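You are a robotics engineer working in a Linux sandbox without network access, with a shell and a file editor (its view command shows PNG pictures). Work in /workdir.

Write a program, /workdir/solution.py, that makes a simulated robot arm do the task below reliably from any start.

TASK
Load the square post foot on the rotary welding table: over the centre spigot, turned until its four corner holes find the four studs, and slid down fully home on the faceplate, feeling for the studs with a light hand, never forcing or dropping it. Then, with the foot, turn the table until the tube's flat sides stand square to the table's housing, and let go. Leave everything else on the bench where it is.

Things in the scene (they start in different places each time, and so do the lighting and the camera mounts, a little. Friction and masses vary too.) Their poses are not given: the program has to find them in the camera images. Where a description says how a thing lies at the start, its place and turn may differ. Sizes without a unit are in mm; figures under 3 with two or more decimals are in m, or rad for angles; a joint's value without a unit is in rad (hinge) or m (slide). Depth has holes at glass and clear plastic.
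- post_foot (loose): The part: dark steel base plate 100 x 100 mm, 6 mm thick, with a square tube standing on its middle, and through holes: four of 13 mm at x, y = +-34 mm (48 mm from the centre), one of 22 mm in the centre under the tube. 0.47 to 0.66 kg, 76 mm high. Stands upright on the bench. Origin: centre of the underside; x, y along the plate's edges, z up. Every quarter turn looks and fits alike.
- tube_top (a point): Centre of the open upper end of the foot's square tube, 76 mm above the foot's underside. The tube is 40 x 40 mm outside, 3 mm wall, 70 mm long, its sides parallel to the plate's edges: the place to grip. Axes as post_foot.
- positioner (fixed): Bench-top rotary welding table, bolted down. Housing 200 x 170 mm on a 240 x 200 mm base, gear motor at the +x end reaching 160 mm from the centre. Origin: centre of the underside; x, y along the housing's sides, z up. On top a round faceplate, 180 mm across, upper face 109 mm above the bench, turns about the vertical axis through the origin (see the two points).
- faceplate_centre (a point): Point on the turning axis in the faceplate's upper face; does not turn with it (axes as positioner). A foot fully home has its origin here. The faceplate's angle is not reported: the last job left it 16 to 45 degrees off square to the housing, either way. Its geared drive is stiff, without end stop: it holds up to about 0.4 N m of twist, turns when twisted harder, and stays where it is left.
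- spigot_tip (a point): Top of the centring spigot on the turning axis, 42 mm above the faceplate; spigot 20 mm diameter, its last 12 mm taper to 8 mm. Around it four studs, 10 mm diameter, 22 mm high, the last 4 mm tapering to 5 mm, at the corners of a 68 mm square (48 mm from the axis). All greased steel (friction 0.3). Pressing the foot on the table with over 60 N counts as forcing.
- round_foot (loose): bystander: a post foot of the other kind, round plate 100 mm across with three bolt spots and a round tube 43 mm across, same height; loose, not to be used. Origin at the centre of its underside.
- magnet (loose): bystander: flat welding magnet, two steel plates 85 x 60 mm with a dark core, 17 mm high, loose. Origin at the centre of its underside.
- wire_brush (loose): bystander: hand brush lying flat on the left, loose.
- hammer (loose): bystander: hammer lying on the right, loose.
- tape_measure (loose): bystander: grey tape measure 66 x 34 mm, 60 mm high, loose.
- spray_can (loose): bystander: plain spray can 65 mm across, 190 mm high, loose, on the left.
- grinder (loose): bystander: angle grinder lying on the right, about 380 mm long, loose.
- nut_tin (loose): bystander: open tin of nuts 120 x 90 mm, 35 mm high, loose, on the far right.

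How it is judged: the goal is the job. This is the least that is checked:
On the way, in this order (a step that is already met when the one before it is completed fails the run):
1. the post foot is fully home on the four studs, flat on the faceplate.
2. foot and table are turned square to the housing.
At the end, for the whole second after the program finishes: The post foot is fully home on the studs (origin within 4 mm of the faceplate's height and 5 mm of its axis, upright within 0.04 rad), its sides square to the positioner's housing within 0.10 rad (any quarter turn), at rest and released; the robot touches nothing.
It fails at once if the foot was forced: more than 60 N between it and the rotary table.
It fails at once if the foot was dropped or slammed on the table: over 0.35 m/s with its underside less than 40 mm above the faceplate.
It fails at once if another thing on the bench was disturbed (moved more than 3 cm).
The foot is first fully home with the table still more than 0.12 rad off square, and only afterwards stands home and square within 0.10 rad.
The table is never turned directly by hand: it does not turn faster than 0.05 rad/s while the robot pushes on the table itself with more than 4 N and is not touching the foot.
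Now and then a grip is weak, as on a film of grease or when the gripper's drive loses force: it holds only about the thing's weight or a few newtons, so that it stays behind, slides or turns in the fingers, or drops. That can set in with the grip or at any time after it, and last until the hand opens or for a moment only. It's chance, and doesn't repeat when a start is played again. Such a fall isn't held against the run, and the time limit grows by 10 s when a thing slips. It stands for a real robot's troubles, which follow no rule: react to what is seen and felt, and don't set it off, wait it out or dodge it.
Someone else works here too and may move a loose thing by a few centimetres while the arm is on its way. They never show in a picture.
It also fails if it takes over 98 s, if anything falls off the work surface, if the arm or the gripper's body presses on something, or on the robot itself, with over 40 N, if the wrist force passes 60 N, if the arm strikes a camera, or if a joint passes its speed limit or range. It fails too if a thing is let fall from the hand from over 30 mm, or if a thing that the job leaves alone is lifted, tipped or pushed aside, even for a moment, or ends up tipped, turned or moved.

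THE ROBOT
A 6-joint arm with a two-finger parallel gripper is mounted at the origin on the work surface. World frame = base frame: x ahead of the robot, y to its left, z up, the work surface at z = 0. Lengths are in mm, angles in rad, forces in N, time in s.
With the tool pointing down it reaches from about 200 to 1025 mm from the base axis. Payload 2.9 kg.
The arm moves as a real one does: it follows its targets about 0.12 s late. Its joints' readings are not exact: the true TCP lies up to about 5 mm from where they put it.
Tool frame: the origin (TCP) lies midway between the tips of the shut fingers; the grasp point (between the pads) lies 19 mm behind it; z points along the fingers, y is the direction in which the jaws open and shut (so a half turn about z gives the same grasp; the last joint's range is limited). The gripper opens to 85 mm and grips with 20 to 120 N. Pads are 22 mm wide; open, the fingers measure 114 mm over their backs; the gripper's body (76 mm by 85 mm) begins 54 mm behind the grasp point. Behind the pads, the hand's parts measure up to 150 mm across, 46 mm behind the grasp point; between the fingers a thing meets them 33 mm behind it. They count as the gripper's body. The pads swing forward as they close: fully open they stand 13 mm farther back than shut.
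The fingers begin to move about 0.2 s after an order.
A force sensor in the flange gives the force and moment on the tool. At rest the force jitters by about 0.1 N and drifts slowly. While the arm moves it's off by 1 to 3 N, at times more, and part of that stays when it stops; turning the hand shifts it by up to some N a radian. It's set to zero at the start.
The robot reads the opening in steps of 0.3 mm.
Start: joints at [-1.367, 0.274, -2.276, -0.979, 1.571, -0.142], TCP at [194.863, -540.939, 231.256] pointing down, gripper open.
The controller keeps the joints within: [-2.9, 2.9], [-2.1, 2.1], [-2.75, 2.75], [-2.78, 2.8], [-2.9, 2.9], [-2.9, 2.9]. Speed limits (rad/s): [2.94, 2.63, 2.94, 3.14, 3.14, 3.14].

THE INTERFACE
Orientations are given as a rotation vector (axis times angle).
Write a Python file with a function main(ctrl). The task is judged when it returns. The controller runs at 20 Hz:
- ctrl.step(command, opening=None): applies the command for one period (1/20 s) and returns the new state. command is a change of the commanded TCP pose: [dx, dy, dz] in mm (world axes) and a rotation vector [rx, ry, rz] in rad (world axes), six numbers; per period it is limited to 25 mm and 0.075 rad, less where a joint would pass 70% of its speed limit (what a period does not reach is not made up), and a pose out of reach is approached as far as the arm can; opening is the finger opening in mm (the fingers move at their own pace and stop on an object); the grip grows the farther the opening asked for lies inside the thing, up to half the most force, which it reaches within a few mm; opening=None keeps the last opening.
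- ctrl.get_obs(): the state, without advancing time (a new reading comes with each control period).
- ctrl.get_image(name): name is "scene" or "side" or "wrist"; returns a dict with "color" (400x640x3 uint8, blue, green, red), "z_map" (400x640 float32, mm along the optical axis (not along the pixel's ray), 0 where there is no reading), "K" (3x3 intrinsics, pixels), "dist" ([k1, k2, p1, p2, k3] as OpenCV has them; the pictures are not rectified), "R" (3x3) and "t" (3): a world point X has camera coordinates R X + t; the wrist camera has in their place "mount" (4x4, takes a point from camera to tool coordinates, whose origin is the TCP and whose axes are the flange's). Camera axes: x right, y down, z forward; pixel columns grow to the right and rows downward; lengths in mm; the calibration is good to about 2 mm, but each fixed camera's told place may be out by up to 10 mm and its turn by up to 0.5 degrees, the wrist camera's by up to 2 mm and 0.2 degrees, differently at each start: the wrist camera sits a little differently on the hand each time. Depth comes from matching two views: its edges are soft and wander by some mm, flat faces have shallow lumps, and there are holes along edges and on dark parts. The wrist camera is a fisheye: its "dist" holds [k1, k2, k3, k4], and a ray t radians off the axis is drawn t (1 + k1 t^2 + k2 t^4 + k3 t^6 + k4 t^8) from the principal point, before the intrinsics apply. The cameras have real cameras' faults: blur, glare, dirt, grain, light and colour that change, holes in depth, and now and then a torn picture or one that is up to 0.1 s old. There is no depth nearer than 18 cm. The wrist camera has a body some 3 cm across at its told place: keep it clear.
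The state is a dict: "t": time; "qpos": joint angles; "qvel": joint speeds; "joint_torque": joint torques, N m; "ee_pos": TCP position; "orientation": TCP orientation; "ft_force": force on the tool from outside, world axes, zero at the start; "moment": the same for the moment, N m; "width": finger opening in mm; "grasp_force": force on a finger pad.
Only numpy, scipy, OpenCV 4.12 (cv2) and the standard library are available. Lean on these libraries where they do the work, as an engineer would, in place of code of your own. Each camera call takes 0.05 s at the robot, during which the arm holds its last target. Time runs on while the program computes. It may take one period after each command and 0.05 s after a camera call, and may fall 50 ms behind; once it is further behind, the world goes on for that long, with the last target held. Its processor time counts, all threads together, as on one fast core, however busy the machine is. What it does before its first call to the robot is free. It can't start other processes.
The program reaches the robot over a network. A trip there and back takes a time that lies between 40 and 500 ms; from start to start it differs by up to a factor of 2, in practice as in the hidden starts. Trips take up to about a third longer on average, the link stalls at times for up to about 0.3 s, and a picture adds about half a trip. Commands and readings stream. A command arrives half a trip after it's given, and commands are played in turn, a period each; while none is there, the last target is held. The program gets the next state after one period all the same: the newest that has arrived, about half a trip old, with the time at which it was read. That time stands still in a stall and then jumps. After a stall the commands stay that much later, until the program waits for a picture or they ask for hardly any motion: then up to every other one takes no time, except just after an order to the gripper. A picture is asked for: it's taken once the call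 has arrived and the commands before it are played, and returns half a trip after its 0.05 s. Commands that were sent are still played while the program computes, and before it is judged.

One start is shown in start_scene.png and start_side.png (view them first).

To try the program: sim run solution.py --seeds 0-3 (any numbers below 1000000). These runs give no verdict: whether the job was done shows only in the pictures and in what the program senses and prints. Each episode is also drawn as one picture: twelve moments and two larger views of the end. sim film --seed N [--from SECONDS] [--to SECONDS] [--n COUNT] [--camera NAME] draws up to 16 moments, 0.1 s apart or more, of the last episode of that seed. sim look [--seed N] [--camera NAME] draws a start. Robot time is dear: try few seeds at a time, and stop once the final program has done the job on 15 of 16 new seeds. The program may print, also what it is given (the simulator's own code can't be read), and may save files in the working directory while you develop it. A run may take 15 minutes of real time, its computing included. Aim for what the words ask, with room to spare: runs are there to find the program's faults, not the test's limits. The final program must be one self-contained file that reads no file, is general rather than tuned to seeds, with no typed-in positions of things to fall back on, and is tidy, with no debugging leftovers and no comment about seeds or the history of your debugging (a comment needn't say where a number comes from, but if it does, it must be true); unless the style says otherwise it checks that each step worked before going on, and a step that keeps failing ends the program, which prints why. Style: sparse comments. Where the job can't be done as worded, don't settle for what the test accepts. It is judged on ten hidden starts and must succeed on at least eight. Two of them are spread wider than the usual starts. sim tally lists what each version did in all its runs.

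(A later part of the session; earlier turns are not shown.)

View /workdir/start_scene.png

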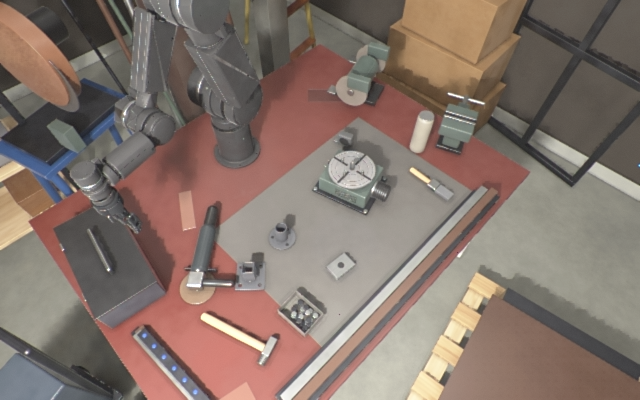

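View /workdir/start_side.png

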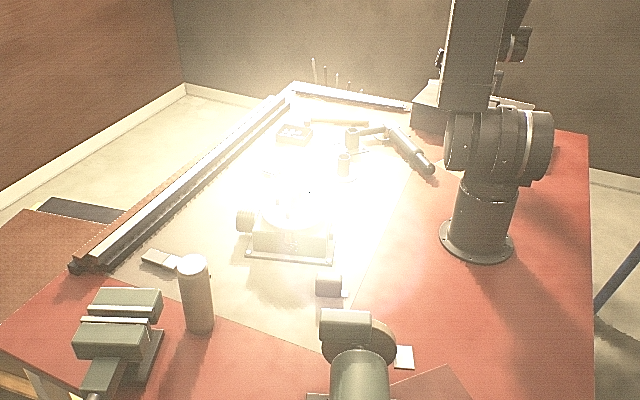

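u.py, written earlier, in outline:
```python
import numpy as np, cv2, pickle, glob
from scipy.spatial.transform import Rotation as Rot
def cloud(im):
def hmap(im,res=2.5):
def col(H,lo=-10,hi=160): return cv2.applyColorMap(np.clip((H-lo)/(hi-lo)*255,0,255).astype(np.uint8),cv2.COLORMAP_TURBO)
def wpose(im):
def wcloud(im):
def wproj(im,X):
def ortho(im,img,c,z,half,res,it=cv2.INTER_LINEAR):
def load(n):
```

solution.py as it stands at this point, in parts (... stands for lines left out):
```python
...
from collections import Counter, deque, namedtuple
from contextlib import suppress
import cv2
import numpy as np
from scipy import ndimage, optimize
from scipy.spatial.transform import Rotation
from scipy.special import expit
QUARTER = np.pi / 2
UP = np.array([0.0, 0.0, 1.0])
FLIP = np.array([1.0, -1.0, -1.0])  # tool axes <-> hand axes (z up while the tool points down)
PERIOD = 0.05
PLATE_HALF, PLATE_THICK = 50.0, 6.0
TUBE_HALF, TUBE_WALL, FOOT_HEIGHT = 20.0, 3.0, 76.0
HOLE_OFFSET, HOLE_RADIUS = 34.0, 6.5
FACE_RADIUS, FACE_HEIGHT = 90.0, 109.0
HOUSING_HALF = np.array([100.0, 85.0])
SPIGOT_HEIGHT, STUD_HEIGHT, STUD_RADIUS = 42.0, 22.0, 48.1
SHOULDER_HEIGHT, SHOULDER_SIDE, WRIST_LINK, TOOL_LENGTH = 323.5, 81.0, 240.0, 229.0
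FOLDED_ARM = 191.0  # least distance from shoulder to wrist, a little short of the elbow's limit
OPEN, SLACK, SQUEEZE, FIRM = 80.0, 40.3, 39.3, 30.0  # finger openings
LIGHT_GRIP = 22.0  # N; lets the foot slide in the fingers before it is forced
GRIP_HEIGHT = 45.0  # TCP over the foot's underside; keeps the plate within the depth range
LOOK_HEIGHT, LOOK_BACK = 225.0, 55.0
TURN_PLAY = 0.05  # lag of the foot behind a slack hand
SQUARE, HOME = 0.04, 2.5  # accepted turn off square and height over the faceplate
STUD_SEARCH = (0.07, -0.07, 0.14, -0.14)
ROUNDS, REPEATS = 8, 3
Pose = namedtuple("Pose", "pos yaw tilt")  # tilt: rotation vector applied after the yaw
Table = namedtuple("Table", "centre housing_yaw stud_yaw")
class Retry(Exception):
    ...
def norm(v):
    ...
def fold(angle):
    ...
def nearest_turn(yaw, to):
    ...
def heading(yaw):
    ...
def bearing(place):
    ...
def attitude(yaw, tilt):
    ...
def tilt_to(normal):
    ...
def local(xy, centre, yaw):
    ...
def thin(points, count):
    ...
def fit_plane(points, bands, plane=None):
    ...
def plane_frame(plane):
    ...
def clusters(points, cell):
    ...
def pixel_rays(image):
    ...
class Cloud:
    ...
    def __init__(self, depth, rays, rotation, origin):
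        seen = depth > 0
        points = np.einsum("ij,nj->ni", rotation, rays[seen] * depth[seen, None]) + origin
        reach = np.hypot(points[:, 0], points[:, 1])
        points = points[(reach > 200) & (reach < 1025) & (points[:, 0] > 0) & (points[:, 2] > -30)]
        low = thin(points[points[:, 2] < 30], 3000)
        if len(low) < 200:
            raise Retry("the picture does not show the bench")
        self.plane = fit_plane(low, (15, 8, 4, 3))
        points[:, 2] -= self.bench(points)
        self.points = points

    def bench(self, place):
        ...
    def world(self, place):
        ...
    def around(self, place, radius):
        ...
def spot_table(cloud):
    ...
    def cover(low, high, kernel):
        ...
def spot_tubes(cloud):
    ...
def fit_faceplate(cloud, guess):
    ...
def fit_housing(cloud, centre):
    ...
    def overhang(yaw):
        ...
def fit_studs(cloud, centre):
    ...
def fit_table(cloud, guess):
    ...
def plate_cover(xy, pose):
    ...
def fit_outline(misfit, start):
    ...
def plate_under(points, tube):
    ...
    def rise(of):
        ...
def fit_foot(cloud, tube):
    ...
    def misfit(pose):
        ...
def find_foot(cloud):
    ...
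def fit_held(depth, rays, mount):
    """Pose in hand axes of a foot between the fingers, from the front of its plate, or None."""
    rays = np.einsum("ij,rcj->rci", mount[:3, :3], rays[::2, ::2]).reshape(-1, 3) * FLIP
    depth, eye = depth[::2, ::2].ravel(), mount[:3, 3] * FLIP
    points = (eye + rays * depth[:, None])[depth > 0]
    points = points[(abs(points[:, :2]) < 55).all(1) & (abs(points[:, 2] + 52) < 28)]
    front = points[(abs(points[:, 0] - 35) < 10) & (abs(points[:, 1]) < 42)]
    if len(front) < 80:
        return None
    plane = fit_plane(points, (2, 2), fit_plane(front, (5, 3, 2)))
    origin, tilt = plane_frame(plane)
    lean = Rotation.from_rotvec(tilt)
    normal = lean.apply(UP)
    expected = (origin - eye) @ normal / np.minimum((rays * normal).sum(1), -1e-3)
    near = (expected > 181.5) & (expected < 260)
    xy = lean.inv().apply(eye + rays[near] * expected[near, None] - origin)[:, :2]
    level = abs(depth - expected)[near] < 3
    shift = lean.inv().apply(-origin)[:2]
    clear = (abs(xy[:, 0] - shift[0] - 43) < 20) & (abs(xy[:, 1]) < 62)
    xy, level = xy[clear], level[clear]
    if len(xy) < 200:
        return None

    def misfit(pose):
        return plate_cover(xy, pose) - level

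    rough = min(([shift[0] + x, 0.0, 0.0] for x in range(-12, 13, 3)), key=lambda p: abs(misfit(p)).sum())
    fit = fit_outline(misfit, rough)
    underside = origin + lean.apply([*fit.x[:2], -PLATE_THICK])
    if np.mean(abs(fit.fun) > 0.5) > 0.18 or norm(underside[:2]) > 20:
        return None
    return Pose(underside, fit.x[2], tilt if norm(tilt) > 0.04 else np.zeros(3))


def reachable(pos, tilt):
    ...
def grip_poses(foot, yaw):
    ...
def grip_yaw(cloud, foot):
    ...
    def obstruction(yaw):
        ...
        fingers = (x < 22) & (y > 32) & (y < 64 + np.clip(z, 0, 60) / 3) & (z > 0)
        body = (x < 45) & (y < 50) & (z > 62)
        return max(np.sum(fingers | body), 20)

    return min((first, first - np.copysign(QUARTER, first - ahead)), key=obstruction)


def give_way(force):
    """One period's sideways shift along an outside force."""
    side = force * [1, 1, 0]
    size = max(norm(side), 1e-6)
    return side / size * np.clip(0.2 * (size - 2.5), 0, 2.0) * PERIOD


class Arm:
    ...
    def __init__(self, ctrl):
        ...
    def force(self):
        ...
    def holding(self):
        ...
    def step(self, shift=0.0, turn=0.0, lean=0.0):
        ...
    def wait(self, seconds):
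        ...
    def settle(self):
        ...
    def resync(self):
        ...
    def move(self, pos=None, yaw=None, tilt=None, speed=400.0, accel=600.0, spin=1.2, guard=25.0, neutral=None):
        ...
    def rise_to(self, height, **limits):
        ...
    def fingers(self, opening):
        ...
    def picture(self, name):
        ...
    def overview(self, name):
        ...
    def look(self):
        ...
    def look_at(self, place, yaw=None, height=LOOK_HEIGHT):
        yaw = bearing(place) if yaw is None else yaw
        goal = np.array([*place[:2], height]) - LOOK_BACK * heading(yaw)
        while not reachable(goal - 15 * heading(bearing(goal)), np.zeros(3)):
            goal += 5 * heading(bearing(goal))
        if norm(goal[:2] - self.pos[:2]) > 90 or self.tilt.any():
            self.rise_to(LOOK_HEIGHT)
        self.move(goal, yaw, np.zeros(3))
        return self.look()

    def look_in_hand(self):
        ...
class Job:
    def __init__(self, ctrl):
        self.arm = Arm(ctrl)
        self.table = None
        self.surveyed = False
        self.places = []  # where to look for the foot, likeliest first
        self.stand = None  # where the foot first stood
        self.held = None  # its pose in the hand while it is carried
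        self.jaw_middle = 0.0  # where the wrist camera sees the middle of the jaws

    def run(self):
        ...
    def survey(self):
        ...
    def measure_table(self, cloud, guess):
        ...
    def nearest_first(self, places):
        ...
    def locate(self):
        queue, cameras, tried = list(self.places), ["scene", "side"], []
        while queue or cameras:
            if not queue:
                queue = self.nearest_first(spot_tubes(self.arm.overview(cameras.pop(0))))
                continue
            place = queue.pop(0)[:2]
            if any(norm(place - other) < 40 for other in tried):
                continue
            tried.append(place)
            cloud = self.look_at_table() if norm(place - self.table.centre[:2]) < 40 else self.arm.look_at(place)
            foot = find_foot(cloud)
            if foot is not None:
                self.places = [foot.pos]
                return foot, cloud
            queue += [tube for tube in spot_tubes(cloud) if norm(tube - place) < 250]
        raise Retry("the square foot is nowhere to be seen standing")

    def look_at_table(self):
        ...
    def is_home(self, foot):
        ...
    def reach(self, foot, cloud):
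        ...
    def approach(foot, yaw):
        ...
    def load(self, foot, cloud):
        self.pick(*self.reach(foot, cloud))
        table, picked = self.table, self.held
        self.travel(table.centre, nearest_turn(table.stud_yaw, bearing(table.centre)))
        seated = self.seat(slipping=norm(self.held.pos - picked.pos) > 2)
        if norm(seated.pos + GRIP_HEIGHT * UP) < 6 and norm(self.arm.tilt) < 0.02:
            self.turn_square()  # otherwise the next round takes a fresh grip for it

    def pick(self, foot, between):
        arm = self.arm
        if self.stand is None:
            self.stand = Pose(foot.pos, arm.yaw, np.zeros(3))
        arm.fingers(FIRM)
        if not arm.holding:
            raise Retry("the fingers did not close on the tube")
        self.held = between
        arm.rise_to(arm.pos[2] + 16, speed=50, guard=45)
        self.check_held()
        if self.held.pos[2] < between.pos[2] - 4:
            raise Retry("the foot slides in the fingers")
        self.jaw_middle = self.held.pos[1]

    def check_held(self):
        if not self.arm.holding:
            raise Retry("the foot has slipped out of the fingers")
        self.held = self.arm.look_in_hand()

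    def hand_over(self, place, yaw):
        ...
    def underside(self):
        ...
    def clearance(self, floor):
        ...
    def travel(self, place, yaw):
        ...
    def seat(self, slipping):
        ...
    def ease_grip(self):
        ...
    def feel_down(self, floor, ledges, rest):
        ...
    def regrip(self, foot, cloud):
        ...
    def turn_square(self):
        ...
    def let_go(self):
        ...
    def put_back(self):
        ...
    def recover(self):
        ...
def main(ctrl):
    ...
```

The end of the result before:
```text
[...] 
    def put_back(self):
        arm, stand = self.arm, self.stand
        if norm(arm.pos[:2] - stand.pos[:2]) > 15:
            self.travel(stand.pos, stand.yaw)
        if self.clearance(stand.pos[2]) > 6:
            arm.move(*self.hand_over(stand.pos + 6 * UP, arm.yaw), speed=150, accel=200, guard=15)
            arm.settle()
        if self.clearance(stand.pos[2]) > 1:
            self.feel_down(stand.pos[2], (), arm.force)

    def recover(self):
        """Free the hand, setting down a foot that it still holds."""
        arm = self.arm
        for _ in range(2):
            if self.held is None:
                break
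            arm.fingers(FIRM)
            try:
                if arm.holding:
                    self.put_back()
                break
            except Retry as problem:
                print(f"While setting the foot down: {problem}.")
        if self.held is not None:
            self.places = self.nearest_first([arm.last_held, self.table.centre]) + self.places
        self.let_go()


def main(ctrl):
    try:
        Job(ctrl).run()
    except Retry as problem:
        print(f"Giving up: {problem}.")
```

```bash
cd /workdir; python3 - <<'E'
s=open('solution.py').read()
def rep(a,b):
    global s
    assert s.count(a)==1,(s.count(a),a)
    s=s.replace(a,b)
rep("""        if norm(goal[:2] - self.pos[:2]) > 90 or self.tilt.any():
            self.rise_to(LOOK_HEIGHT)
""","""        self.rise_to(LOOK_HEIGHT)
""")
rep("        if self.stand is None:\n","        if self.stand is None or (foot.pos[2] < 10 and not foot.tilt.any()):\n")
rep("# where the foot first stood","# where the foot last stood on the bench")
rep("""        if norm(seated.pos + GRIP_HEIGHT * UP) < 6 and norm(self.arm.tilt) < 0.02:
            self.turn_square()  # otherwise the next round takes a fresh grip for it
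""","""        # After a slipped or pitched grip, the next round takes a fresh one for the turn.
        if norm(seated.pos + GRIP_HEIGHT * UP) < 6 and norm(self.arm.tilt) < 0.02:
            self.turn_square()
""")
open('solution.py','w').write(s)
s=s.replace("    if np.mean(abs(fit.fun) > 0.5) > 0.18 or","    print('%.2f'%np.mean(abs(fit.fun) > 0.5),end=' ')\n    if np.mean(abs(fit.fun) > 0.5) > 0.18 or")
open('dbg.py','w').write(s)
E
python3 - <<'E'
from dbg import *
from u import load,glob
for f in sorted(glob.glob('d/run*')):
    pics=load(f)[1]; rays=pixel_rays(pics[1]); print('\n',f,int(pics[1]['color'].mean()),end=': ')
    for p in pics[1:]:
        if p['name']=='wrist' and (p['obs']['width']<45 or p['obs']['ee_pos'][2]<70): fit_held(p['z_map'],rays,p['mount'])
E
sed -n '1,/^class Arm/p' solution.py | sed -n '1,40p'
```

```text

 d/run_0730.pkl 58: 0.02 0.02 0.02 0.03 0.06 
 d/run_1966.pkl 54: 0.04 0.02 
 d/run_2280.pkl 103: 0.03 0.04 0.04 0.06 
 d/run_2467.pkl 116: 0.03 0.02 0.03 0.03 0.02 0.05 0.03 0.03 0.02 
 d/run_2496.pkl 106: 0.03 0.02 0.03 0.03 0.03 0.02 0.04 
 d/run_2951.pkl 91: 0.02 0.02 0.02 0.03 0.03 0.07 
 d/run_3995.pkl 149: 0.03 0.01 0.03 0.03 0.05 
 d/run_4888.pkl 104: 0.03 0.03 0.05 0.04 
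 d/run_5746.pkl 56: 0.03 0.03 0.04 0.06 
 d/run_6375.pkl 108: 0.02 0.02 
 d/run_6827.pkl 95: 0.03 0.03 
 d/run_7547.pkl 78: 0.03 0.02 0.06 0.05 
 d/run_8092.pkl 98: 0.02 0.02 0.03 0.04 0.04 0.06 
 d/run_8287.pkl 82: 0.03 0.03 0.03 0.03 0.04 
 d/run_8695.pkl 108: 0.02 0.02 0.02 0.04 
 d/run_9871.pkl 87: 0.02 0.02 0.03 0.06 """Load the square post foot on the rotary welding table and turn it square to the housing."""
from collections import Counter, deque, namedtuple
from contextlib import suppress

import cv2
import numpy as np
from scipy import ndimage, optimize
from scipy.spatial.transform import Rotation
from scipy.special import expit

QUARTER = np.pi / 2
UP = np.array([0.0, 0.0, 1.0])
FLIP = np.array([1.0, -1.0, -1.0])  # tool axes <-> hand axes (z up while the tool points down)
PERIOD = 0.05

PLATE_HALF, PLATE_THICK = 50.0, 6.0
TUBE_HALF, TUBE_WALL, FOOT_HEIGHT = 20.0, 3.0, 76.0
HOLE_OFFSET, HOLE_RADIUS = 34.0, 6.5
FACE_RADIUS, FACE_HEIGHT = 90.0, 109.0
HOUSING_HALF = np.array([100.0, 85.0])
SPIGOT_HEIGHT, STUD_HEIGHT, STUD_RADIUS = 42.0, 22.0, 48.1

SHOULDER_HEIGHT, SHOULDER_SIDE, WRIST_LINK, TOOL_LENGTH = 323.5, 81.0, 240.0, 229.0
FOLDED_ARM = 191.0  # least distance from shoulder to wrist, a little short of the elbow's limit

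OPEN, SLACK, SQUEEZE, FIRM = 80.0, 40.3, 39.3, 30.0  # finger openings
LIGHT_GRIP = 22.0  # N; lets the foot slide in the fingers before it is forced
GRIP_HEIGHT = 45.0  # TCP over the foot's underside; keeps the plate within the depth range
LOOK_HEIGHT, LOOK_BACK = 225.0, 55.0
TURN_PLAY = 0.05  # lag of the foot behind a slack hand
SQUARE, HOME = 0.04, 2.5  # accepted turn off square and height over the faceplate
STUD_SEARCH = (0.07, -0.07, 0.14, -0.14)
ROUNDS, REPEATS = 8, 3

Pose = namedtuple("Pose", "pos yaw tilt")  # tilt: rotation vector applied after the yaw
Table = namedtuple("Table", "centre housing_yaw stud_yaw")


class Retry(Exception):
    """A step did not work; the message says why."""
```

```bash
cd /workdir; sim run solution.py --seeds 100-107 | grep -v drawn
```

```text
seed 100: ran (50.75 s, 0.37 s of it while the program computed)
  peaks (forces smoothed over 0.04 s; joint_speed as a share of its limit): {'wrist_N': 12.75, 'joint_speed': 0.38}
  printed:
    Done: the foot is home, 0.001 rad off square.
seed 101: ran (51.33 s, 0.37 s of it while the program computed)
  peaks (forces smoothed over 0.04 s; joint_speed as a share of its limit): {'wrist_N': 13.72, 'joint_speed': 0.36}
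  printed:
    Done: the foot is home, 0.007 rad off square.
seed 102: ran (48.53 s, 0.32 s of it while the program computed)
  peaks (forces smoothed over 0.04 s; joint_speed as a share of its limit): {'wrist_N': 12.47, 'joint_speed': 0.31}; upsets: ['post_foot was moved 26 mm at 2.0 s']
  printed:
    Done: the foot is home, 0.002 rad off square.
seed 103: ran (49.44 s, 0.36 s of it while the program computed)
  peaks (forces smoothed over 0.04 s; joint_speed as a share of its limit): {'wrist_N': 13.68, 'joint_speed': 0.28}; upsets: ['post_foot was moved 18 mm at 2.2 s']
  printed:
    Done: the foot is home, 0.003 rad off square.
seed 104: ran (50.69 s, 0.32 s of it while the program computed)
  peaks (forces smoothed over 0.04 s; joint_speed as a share of its limit): {'wrist_N': 16.17, 'joint_speed': 0.42}
  printed:
    Done: the foot is home, 0.007 rad off square.
seed 105: ran (51.87 s, 0.28 s of it while the program computed)
  peaks (forces smoothed over 0.04 s; joint_speed as a share of its limit): {'wrist_N': 23.03, 'joint_speed': 0.32}; upsets: ['post_foot was moved 29 mm at 11.0 s']
  printed:
    Done: the foot is home, 0.008 rad off square.
seed 106: ran (52.68 s, 0.4 s of it while the program computed)
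  peaks (forces smoothed over 0.04 s; joint_speed as a share of its limit): {'wrist_N': 12.66, 'joint_speed': 0.38}
  printed:
    Done: the foot is home, 0.001 rad off square.
seed 107: ran (51.45 s, 0.35 s of it while the program computed)
  peaks (forces smoothed over 0.04 s; joint_speed as a share of its limit): {'wrist_N': 17.87, 'joint_speed': 0.38}
  printed:
    Done: the foot is home, 0.006 rad off square.
8 run
```

```bash
cd /workdir; sim run solution.py --seeds 108-115 | grep -v drawn; python3 -c "
import cv2,glob,numpy as np
ims=[]
for s in range(100,116):
    f=sorted(glob.glob('pics/film_*_%d.png'%s))[-1]; im=cv2.imread(f)[675:,:600][60:360,130:470].copy(); cv2.putText(im,str(s),(5,20),0,.7,(0,255,255),2); ims.append(im)
cv2.imwrite('a.png',np.vstack([np.hstack(ims[i:i+4]) for i in range(0,16,4)]))"; sim tally solution.py
```

View /workdir/a.png

```text
seed 108: ran (52.87 s, 0.68 s of it while the program computed)
  peaks (forces smoothed over 0.04 s; joint_speed as a share of its limit): {'wrist_N': 14.43, 'joint_speed': 0.29}; upsets: ['post_foot was moved 27 mm at 2.8 s']
  printed:
    Done: the foot is home, 0.009 rad off square.
seed 109: ran (51.78 s, 0.52 s of it while the program computed)
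  peaks (forces smoothed over 0.04 s; joint_speed as a share of its limit): {'wrist_N': 20.33, 'joint_speed': 0.3}
  printed:
    Done: the foot is home, 0.007 rad off square.
seed 110: ran (60.48 s, 0.39 s of it while the program computed)
  peaks (forces smoothed over 0.04 s; joint_speed as a share of its limit): {'wrist_N': 15.63, 'joint_speed': 0.38}
  printed:
    Done: the foot is home, 0.001 rad off square.
seed 111: ran (50.83 s, 0.37 s of it while the program computed)
  peaks (forces smoothed over 0.04 s; joint_speed as a share of its limit): {'wrist_N': 25.61, 'joint_speed': 0.4}
  printed:
    Done: the foot is home, 0.008 rad off square.
seed 112: ran (64.36 s, 0.68 s of it while the program computed)
  peaks (forces smoothed over 0.04 s; joint_speed as a share of its limit): {'wrist_N': 30.57, 'joint_speed': 0.33}
  printed:
    At 19 s: the foot slides in the fingers.
    Done: the foot is home, 0.004 rad off square.
seed 113: ran (50.83 s, 0.52 s of it while the program computed)
  peaks (forces smoothed over 0.04 s; joint_speed as a share of its limit): {'wrist_N': 17.37, 'joint_speed': 0.31}
  printed:
    Done: the foot is home, 0.005 rad off square.
seed 114: ran (70.18 s, 0.88 s of it while the program computed)
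  peaks (forces smoothed over 0.04 s; joint_speed as a share of its limit): {'wrist_N': 18.54, 'joint_speed': 0.4}
  printed:
    At 19 s: the foot slides in the fingers.
    Done: the foot is home, 0.006 rad off square.
seed 115: ran (59.46 s, 0.53 s of it while the program computed)
  peaks (forces smoothed over 0.04 s; joint_speed as a share of its limit): {'wrist_N': 14.66, 'joint_speed': 0.41}
  printed:
    Done: the foot is home, 0.002 rad off square.
8 run
version 1, cap.py: 4 runs, on seeds 0-3; peak wrist force 0 N, highest fall 0 mm, largest shift of a thing to be left alone 0 mm
version 2, survey.py: 4 runs, on seeds 0-3; peak wrist force 2 N, highest fall 0 mm, largest shift of a thing to be left alone 0 mm
version 3, dev.py: 2 runs, on seeds 0-1; peak wrist force 61 N, highest fall 0 mm, largest shift of a thing to be left alone 0 mm
version 4, dev.py: 2 runs, on seeds 0-1; peak wrist force 48 N, highest fall 0 mm, largest shift of a thing to be left alone 0 mm
version 5, dev.py: 2 runs, on seeds 2-3; peak wrist force 31 N, highest fall 32 mm, largest shift of a thing to be left alone 0 mm
version 6, dev.py: 4 runs, on seeds 4-7; peak wrist force 28 N, highest fall 0 mm, largest shift of a thing to be left alone 0 mm
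version 7, dev.py: 4 runs, on seeds 4-7; peak wrist force 24 N, highest fall 0 mm, largest shift of a thing to be left alone 0 mm
version 8, dev.py: 4 runs, on seeds 4-7; peak wrist force 31 N, highest fall 31 mm, largest shift of a thing to be left alone 0 mm
version 9, dev.py: 8 runs, on seeds 8-15; peak wrist force 24 N, highest fall 0 mm, largest shift of a thing to be left alone 0 mm
version 10, dev.py: 4 runs, on seeds 8-11; peak wrist force 29 N, highest fall 135 mm, largest shift of a thing to be left alone 0 mm
version 11, solution.py as it stands: 16 runs, on seeds 100-115; peak wrist force 31 N, highest fall 1 mm, largest shift of a thing to be left alone 4 mm
```

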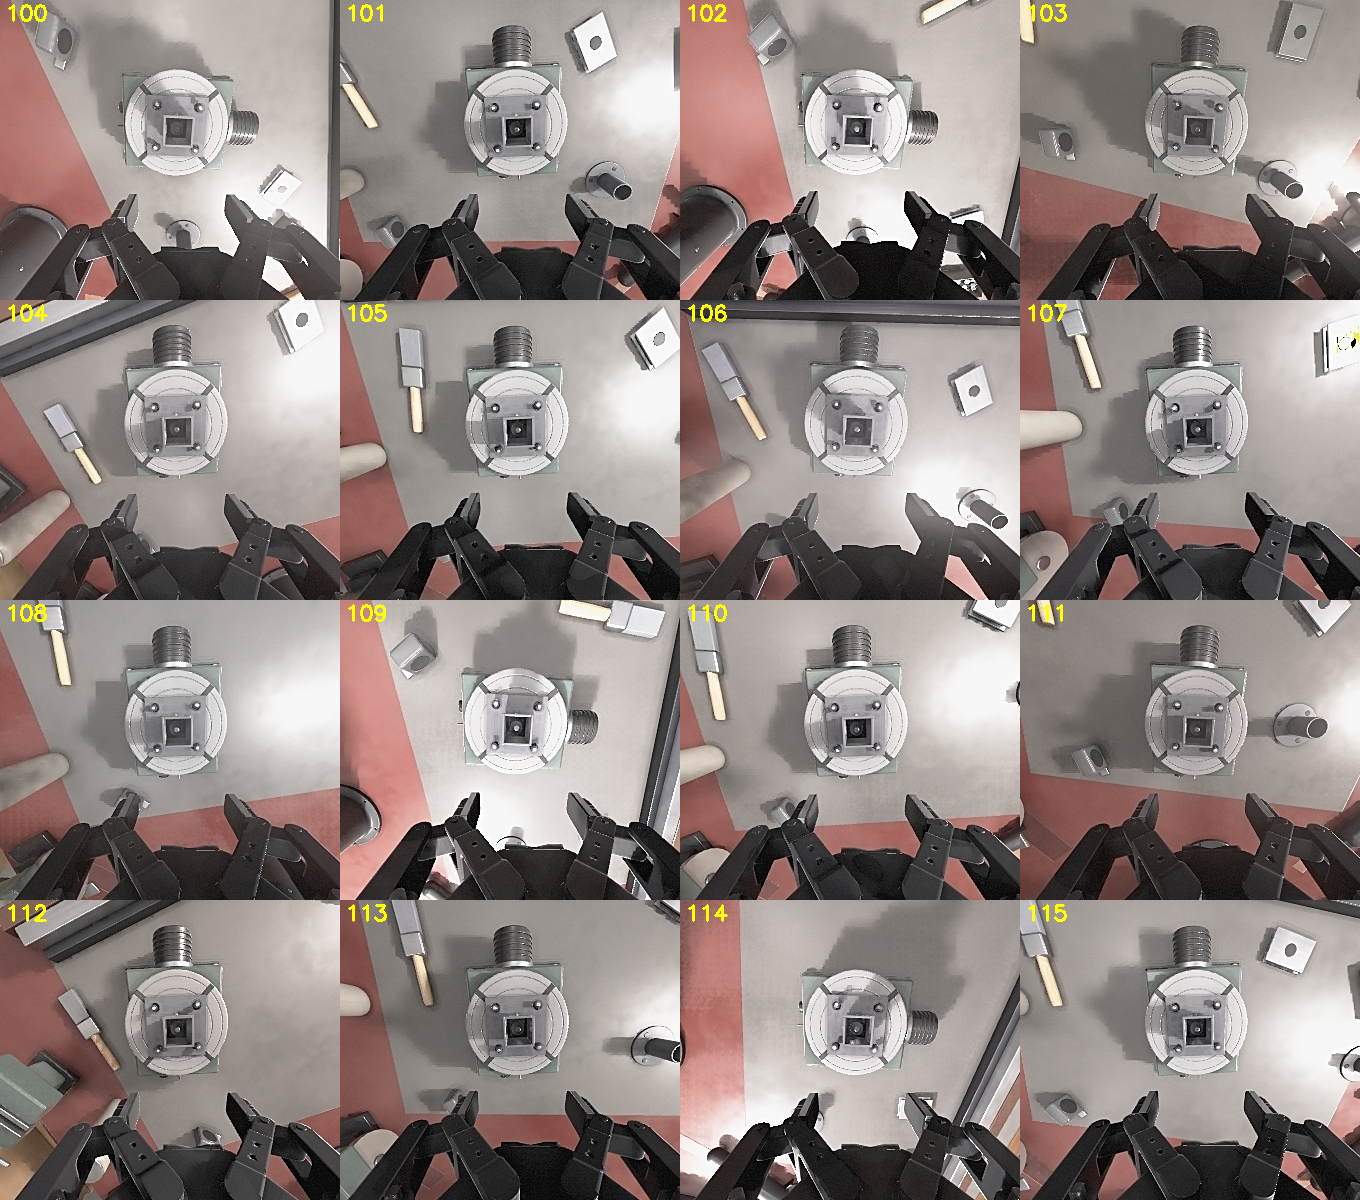

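```bash
cd /workdir; sim tally | tail -3; sim film --seed 112 --n 2 --camera scene; python3 -c "
import cv2,glob,numpy as np
ims=[]
for s in range(100,116):
    f=sorted(glob.glob('pics/film_*_%d.png'%s))[-1]; im=cv2.imread(f); a=im[0:225,0:300]; b=im[450:675,900:1200]
    x=cv2.resize(a[90:200,60:220],None,fx=2.8,fy=2.8,interpolation=cv2.INTER_CUBIC); cv2.putText(x,str(s),(5,20),0,.7,(0,255,255),2); ims.append(x)
cv2.imwrite('a.png',np.vstack([np.hstack(ims[i:i+4]) for i in range(0,16,4)]))"; python3 -c "
import cv2,glob
for f in glob.glob('/workdir/pics/part*'): print(f,cv2.imread(f).shape)"
```

View /workdir/a.png

```text
version 9, dev.py: 8 runs, on seeds 8-15; peak wrist force 24 N, highest fall 0 mm, largest shift of a thing to be left alone 0 mm
version 10, dev.py: 4 runs, on seeds 8-11; peak wrist force 29 N, highest fall 135 mm, largest shift of a thing to be left alone 0 mm
version 11, solution.py as it stands: 16 runs, on seeds 100-115; peak wrist force 31 N, highest fall 1 mm, largest shift of a thing to be left alone 4 mm
picture: /workdir/pics/part_1_112.png
/workdir/pics/part_0_5.png (900, 1200, 3)
/workdir/pics/part_1_112.png (450, 1200, 3)
```

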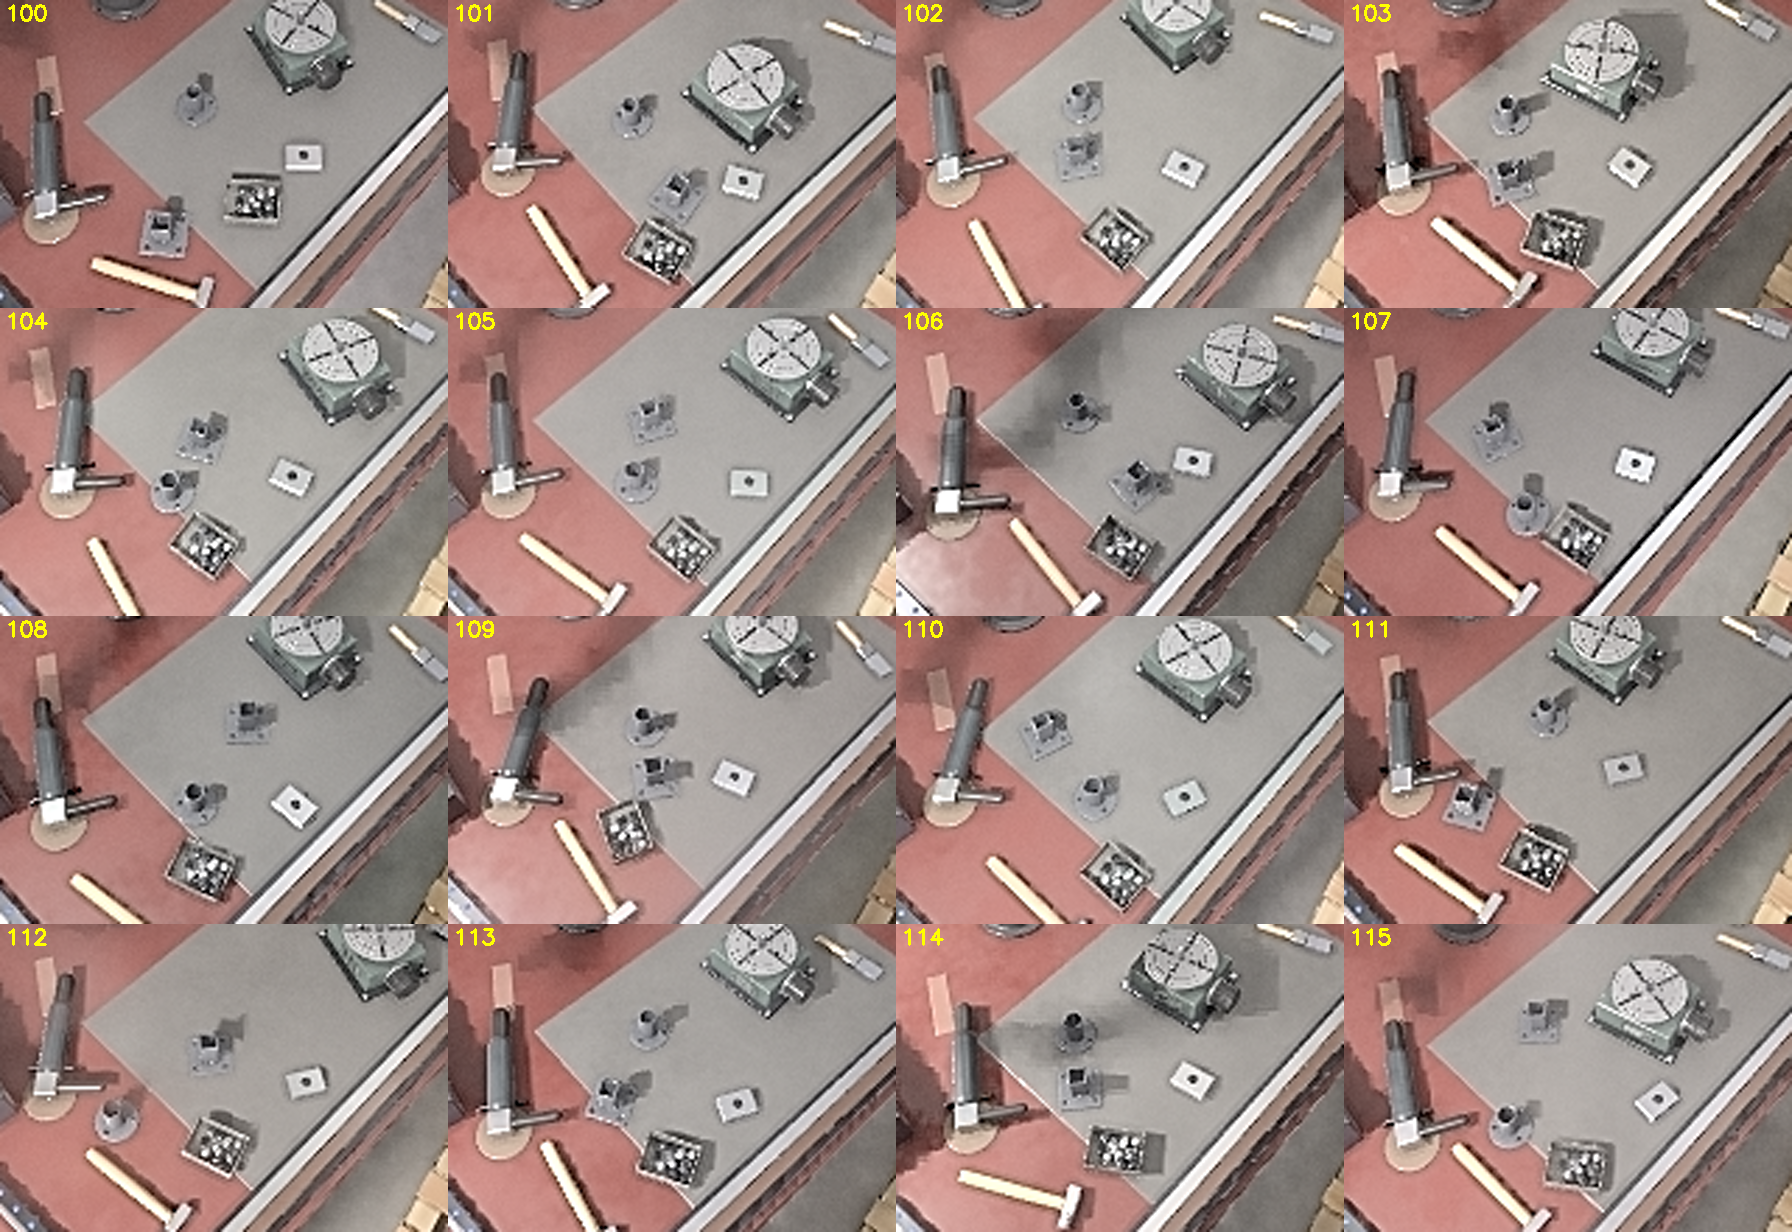

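```bash
cd /workdir; sim film --seed 111 --from 11 --to 20 --n 16 --camera wrist; sim film --seed 111 --from 0 --to 50 --n 2 --camera scene; ls -t pics | head -3
```

```text
picture: /workdir/pics/part_2_111.png
picture: /workdir/pics/part_3_111.png
part_3_111.png
part_2_111.png
part_1_112.png
```

View /workdir/pics/part_2_111.png

```bash
cd /workdir; python3 -c "
import cv2,numpy as np
im=cv2.imread('pics/part_3_111.png'); a,b=im[:,:600],im[:,600:]
d=cv2.absdiff(a,b); cv2.imwrite('a.png',cv2.resize(np.hstack([a[180:420,120:420],b[180:420,120:420],np.clip(d[180:420,120:420]*3.,0,255).astype(np.uint8)]),None,fx=2,fy=2))"
```

View /workdir/a.png

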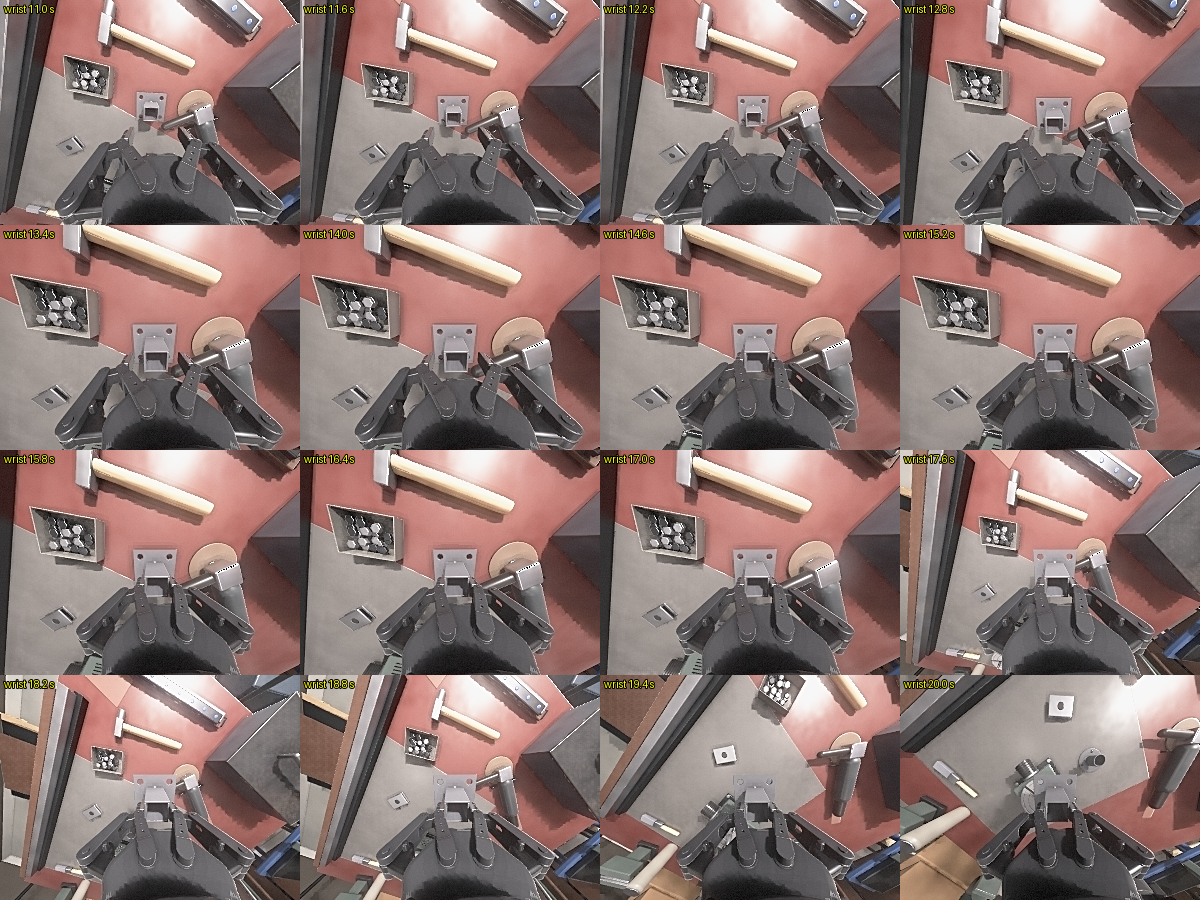

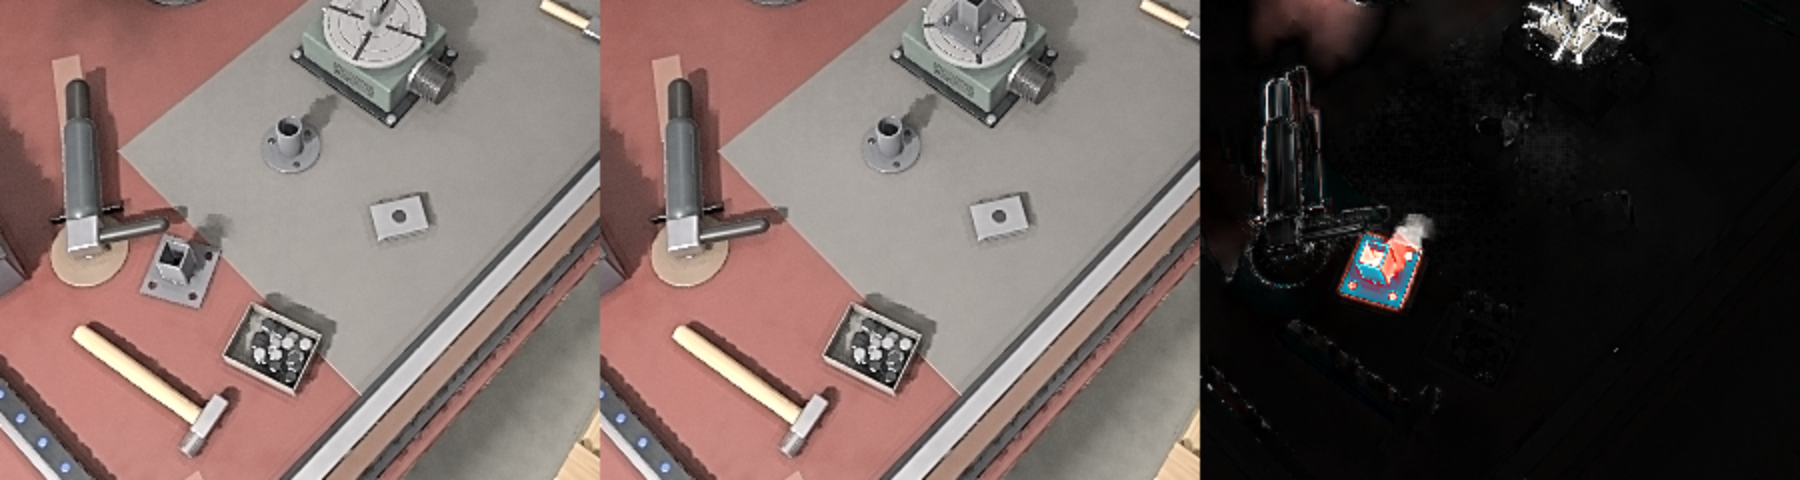

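```bash
cd /workdir; cp solution.py v11.py; python3 - <<'E'
s=open('solution.py').read()
def rep(a,b):
    global s
    assert s.count(a)==1,(s.count(a),a)
    s=s.replace(a,b)
rep("def give_way(force):",'''def surroundings(cloud, foot):
    """x, y of the things around a foot that its plate could touch after lift-off."""
    points = cloud.around(foot.pos, 160)
    points = points[points[:, 2] > LIFT_OFF - 3, :2]
    return points[abs(local(points, foot.pos[:2], foot.yaw)).max(1) > TUBE_HALF + 14]


def clear_shift(obstacles, foot, hand):
    """The shortest sideways shift after which the plate can rise without touching anything."""
    at = local(thin(obstacles, 3000), foot.pos[:2], foot.yaw)
    weight = len(obstacles) / max(len(at), 1)
    steps = np.arange(-40.0, 41.0, 5.0)
    shifts = sorted((np.array([x, y, 0.0]) for x in steps for y in steps), key=norm)
    turn = Rotation.from_rotvec(foot.yaw * UP)

    def obstruction(shift):
        if shift.any() and not reachable(hand.pos + turn.apply(shift), hand.tilt):
            return np.inf
        return max(weight * np.sum(abs(at - shift[:2]).max(1) < PLATE_HALF + 12), 15)

    return turn.apply(shifts[0] if obstruction(shifts[0]) == 15 else min(shifts, key=obstruction))


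def give_way(force):''')
rep("LOOK_HEIGHT, LOOK_BACK =","LIFT_OFF = 14.0  # first lift, low enough to stay under an overhanging tool\nLOOK_HEIGHT, LOOK_BACK =")
rep("arm.rise_to(arm.pos[2] + 16,","arm.rise_to(arm.pos[2] + LIFT_OFF,")
rep("        self.pick(*self.reach(foot, cloud))\n","        obstacles = surroundings(cloud, foot)\n        self.pick(*self.reach(foot, cloud), obstacles)\n")
rep("def pick(self, foot, between):","def pick(self, foot, between, obstacles):")
rep("        if self.stand is None or (foot.pos[2] < 10 and not foot.tilt.any()):\n","        on_bench = foot.pos[2] < 20\n        if self.stand is None or (on_bench and not foot.tilt.any()):\n")
rep("""        self.jaw_middle = self.held.pos[1]
""","""        self.jaw_middle = self.held.pos[1]
        shift = clear_shift(obstacles, foot, arm) if on_bench else np.zeros(3)
        if shift.any():
            arm.move(arm.pos + shift, speed=60, accel=120, guard=10)
            arm.settle()
            self.stand = self.stand._replace(pos=self.stand.pos + shift)
""")
rep("""            foot = find_foot(cloud)
            if foot is not None:
""","""            foot = find_foot(cloud)
            if foot is not None and norm(foot.pos[:2] - place) > 40:  # a slanted view hides its surroundings
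                queue.insert(0, foot.pos)
                tried = [other for other in tried if norm(foot.pos[:2] - other) > 40]
            elif foot is not None:
""")
rep("(z > 0)\n","(z > -5)\n")
open('solution.py','w').write(s)
E
python3 - <<'E'
from solution import *
from u import load,glob,wpose
import time
for f in sorted(glob.glob('d/run*')):
    pics=load(f)[1]; rays=pixel_rays(pics[1])
    for p in pics[1:]:
        if p['name']!='wrist' or p['obs']['ee_pos'][2]<170: continue
        T=wpose(p); c=Cloud(p['z_map'],rays,T[:3,:3],T[:3,3]); a=find_foot(c)
        if a is None or a.pos[2]>20 or norm(T[:2,3]-a.pos[:2])>140: continue
        o=surroundings(c,a); t=time.time()
        print(f,round(norm(T[:2,3]-a.pos[:2])),len(o),np.sum(abs(local(o,a.pos[:2],a.yaw)).max(1)<62),clear_shift(o,a,Pose(a.pos+59*UP,0,np.zeros(3))),round(fold(a.yaw),2),round(grip_yaw(c,a)-bearing(a.pos),2),round(time.time()-t,2))
E
```

```text
d/run_0730.pkl 27 3487 0 [0. 0. 0.] -0.37 0.01 0.01
d/run_0730.pkl 48 4578 34 [26.92  0.26  0.  ] -0.37 0.01 0.1
d/run_1966.pkl 53 40 40 [ 26.11 -14.78   0.  ] -0.52 -0.01 0.03
d/run_2280.pkl 49 29 24 [24.99 -0.66  0.  ] -0.03 0.5 0.03
d/run_2467.pkl 27 3455 0 [0. 0. 0.] 0.09 0.59 0.02
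d/run_2951.pkl 52 34 27 [14.29 26.38  0.  ] -0.5 -0.23 0.03
d/run_2951.pkl 26 0 0 [0. 0. 0.] -0.5 -0.22 0.01
d/run_3995.pkl 48 2203 39 [22.26 11.37  0.  ] 0.47 0.75 0.06
d/run_4888.pkl 33 4126 6 [0. 0. 0.] 0.69 -0.57 0.01
d/run_4888.pkl 49 5561 25 [23.28 18.92  0.  ] 0.68 -0.57 0.11
d/run_5746.pkl 137 2438 13 [0. 0. 0.] 0.13 0.44 0.01
d/run_6375.pkl 36 895 4 [0. 0. 0.] 0.16 0.41 0.01
d/run_6827.pkl 24 696 0 [0. 0. 0.] 0.2 0.55 0.01
d/run_7547.pkl 49 361 38 [ 22.41 -11.08   0.  ] -0.46 -0.09 0.03
d/run_8092.pkl 43 7 7 [0. 0. 0.] -0.65 -0.32 0.01
d/run_8092.pkl 108 31 31 [ 5.91 13.78  0.  ] -0.41 -0.26 0.03
d/run_8287.pkl 25 752 0 [0. 0. 0.] -0.1 0.34 0.01
d/run_8695.pkl 84 1420 36 [21.72 12.39  0.  ] 0.52 -0.5 0.04
d/run_9871.pkl 25 1807 0 [0. 0. 0.] -0.53 -0.16 0.01
```

```bash
cd /workdir; python3 - <<'E'
s=open('solution.py').read()
def rep(a,b):
    global s
    assert s.count(a)==1,(s.count(a),a)
    s=s.replace(a,b)
rep("        self.points = points\n","        self.points, self.eye = points, origin\n")
rep("""    points = points[points[:, 2] > LIFT_OFF - 3, :2]
    return points[abs(local(points, foot.pos[:2], foot.yaw)).max(1) > TUBE_HALF + 14]
""","""    points = points[points[:, 2] > LIFT_OFF - 3]
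    for height in np.linspace(PLATE_THICK, FOOT_HEIGHT, 8):  # drop the tube and its smeared depth edges
        sight = points - cloud.eye
        crossing = cloud.eye[:2] + sight[:, :2] * (height - cloud.eye[2]) / sight[:, 2:]
        points = points[abs(local(crossing, foot.pos[:2], foot.yaw)).max(1) > TUBE_HALF + 5]
    return points[:, :2]
""")
open('solution.py','w').write(s)
E
cat > t7.py <<'E'
from solution import *
from u import load,glob,wpose
for f in sorted(glob.glob('d/run*')):
    pics=load(f)[1]; rays=pixel_rays(pics[1])
    for p in pics[1:]:
        if p['name']!='wrist' or p['obs']['ee_pos'][2]<170: continue
        T=wpose(p); c=Cloud(p['z_map'],rays,T[:3,:3],T[:3,3]); a=find_foot(c)
        if a is None or a.pos[2]>20 or norm(T[:2,3]-a.pos[:2])>140: continue
        o=surroundings(c,a)
        print(f,round(norm(T[:2,3]-a.pos[:2])),len(o),np.sum(abs(local(o,a.pos[:2],a.yaw)).max(1)<62),clear_shift(o,a,Pose(a.pos+59*UP,0,np.zeros(3))))
E
cat solution.py hook.py > dev.py; sim run dev.py --seeds 111; python3 t7.py; sim tally | tail -1
```

```text
seed 111: ran (52.36 s, 0.41 s of it while the program computed)
  peaks (forces smoothed over 0.04 s; joint_speed as a share of its limit): {'wrist_N': 24.63, 'joint_speed': 0.4}
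  printed:
    d/run_4440.pkl
    Done: the foot is home, 0.002 rad off square.
seed 111 drawn, picture: /workdir/pics/film_55_111.png
1 run
d/run_0730.pkl 27 3487 0 [0. 0. 0.]
d/run_0730.pkl 48 4544 0 [0. 0. 0.]
d/run_1966.pkl 53 0 0 [0. 0. 0.]
d/run_2280.pkl 49 5 0 [0. 0. 0.]
d/run_2467.pkl 27 3455 0 [0. 0. 0.]
d/run_2951.pkl 52 7 0 [0. 0. 0.]
d/run_2951.pkl 26 0 0 [0. 0. 0.]
d/run_3995.pkl 48 2164 0 [0. 0. 0.]
d/run_4440.pkl 15 4562 443 [ 18.57 -12.45   0.  ]
d/run_4888.pkl 33 4120 0 [0. 0. 0.]
d/run_4888.pkl 49 5536 0 [0. 0. 0.]
d/run_5746.pkl 137 2425 0 [0. 0. 0.]
d/run_6375.pkl 36 891 0 [0. 0. 0.]
d/run_6827.pkl 24 696 0 [0. 0. 0.]
d/run_7547.pkl 49 323 0 [0. 0. 0.]
d/run_8092.pkl 43 0 0 [0. 0. 0.]
d/run_8092.pkl 108 0 0 [0. 0. 0.]
d/run_8287.pkl 25 752 0 [0. 0. 0.]
d/run_8695.pkl 84 1384 0 [0. 0. 0.]
d/run_9871.pkl 25 1807 0 [0. 0. 0.]
The program as it stands hasn't run.
```

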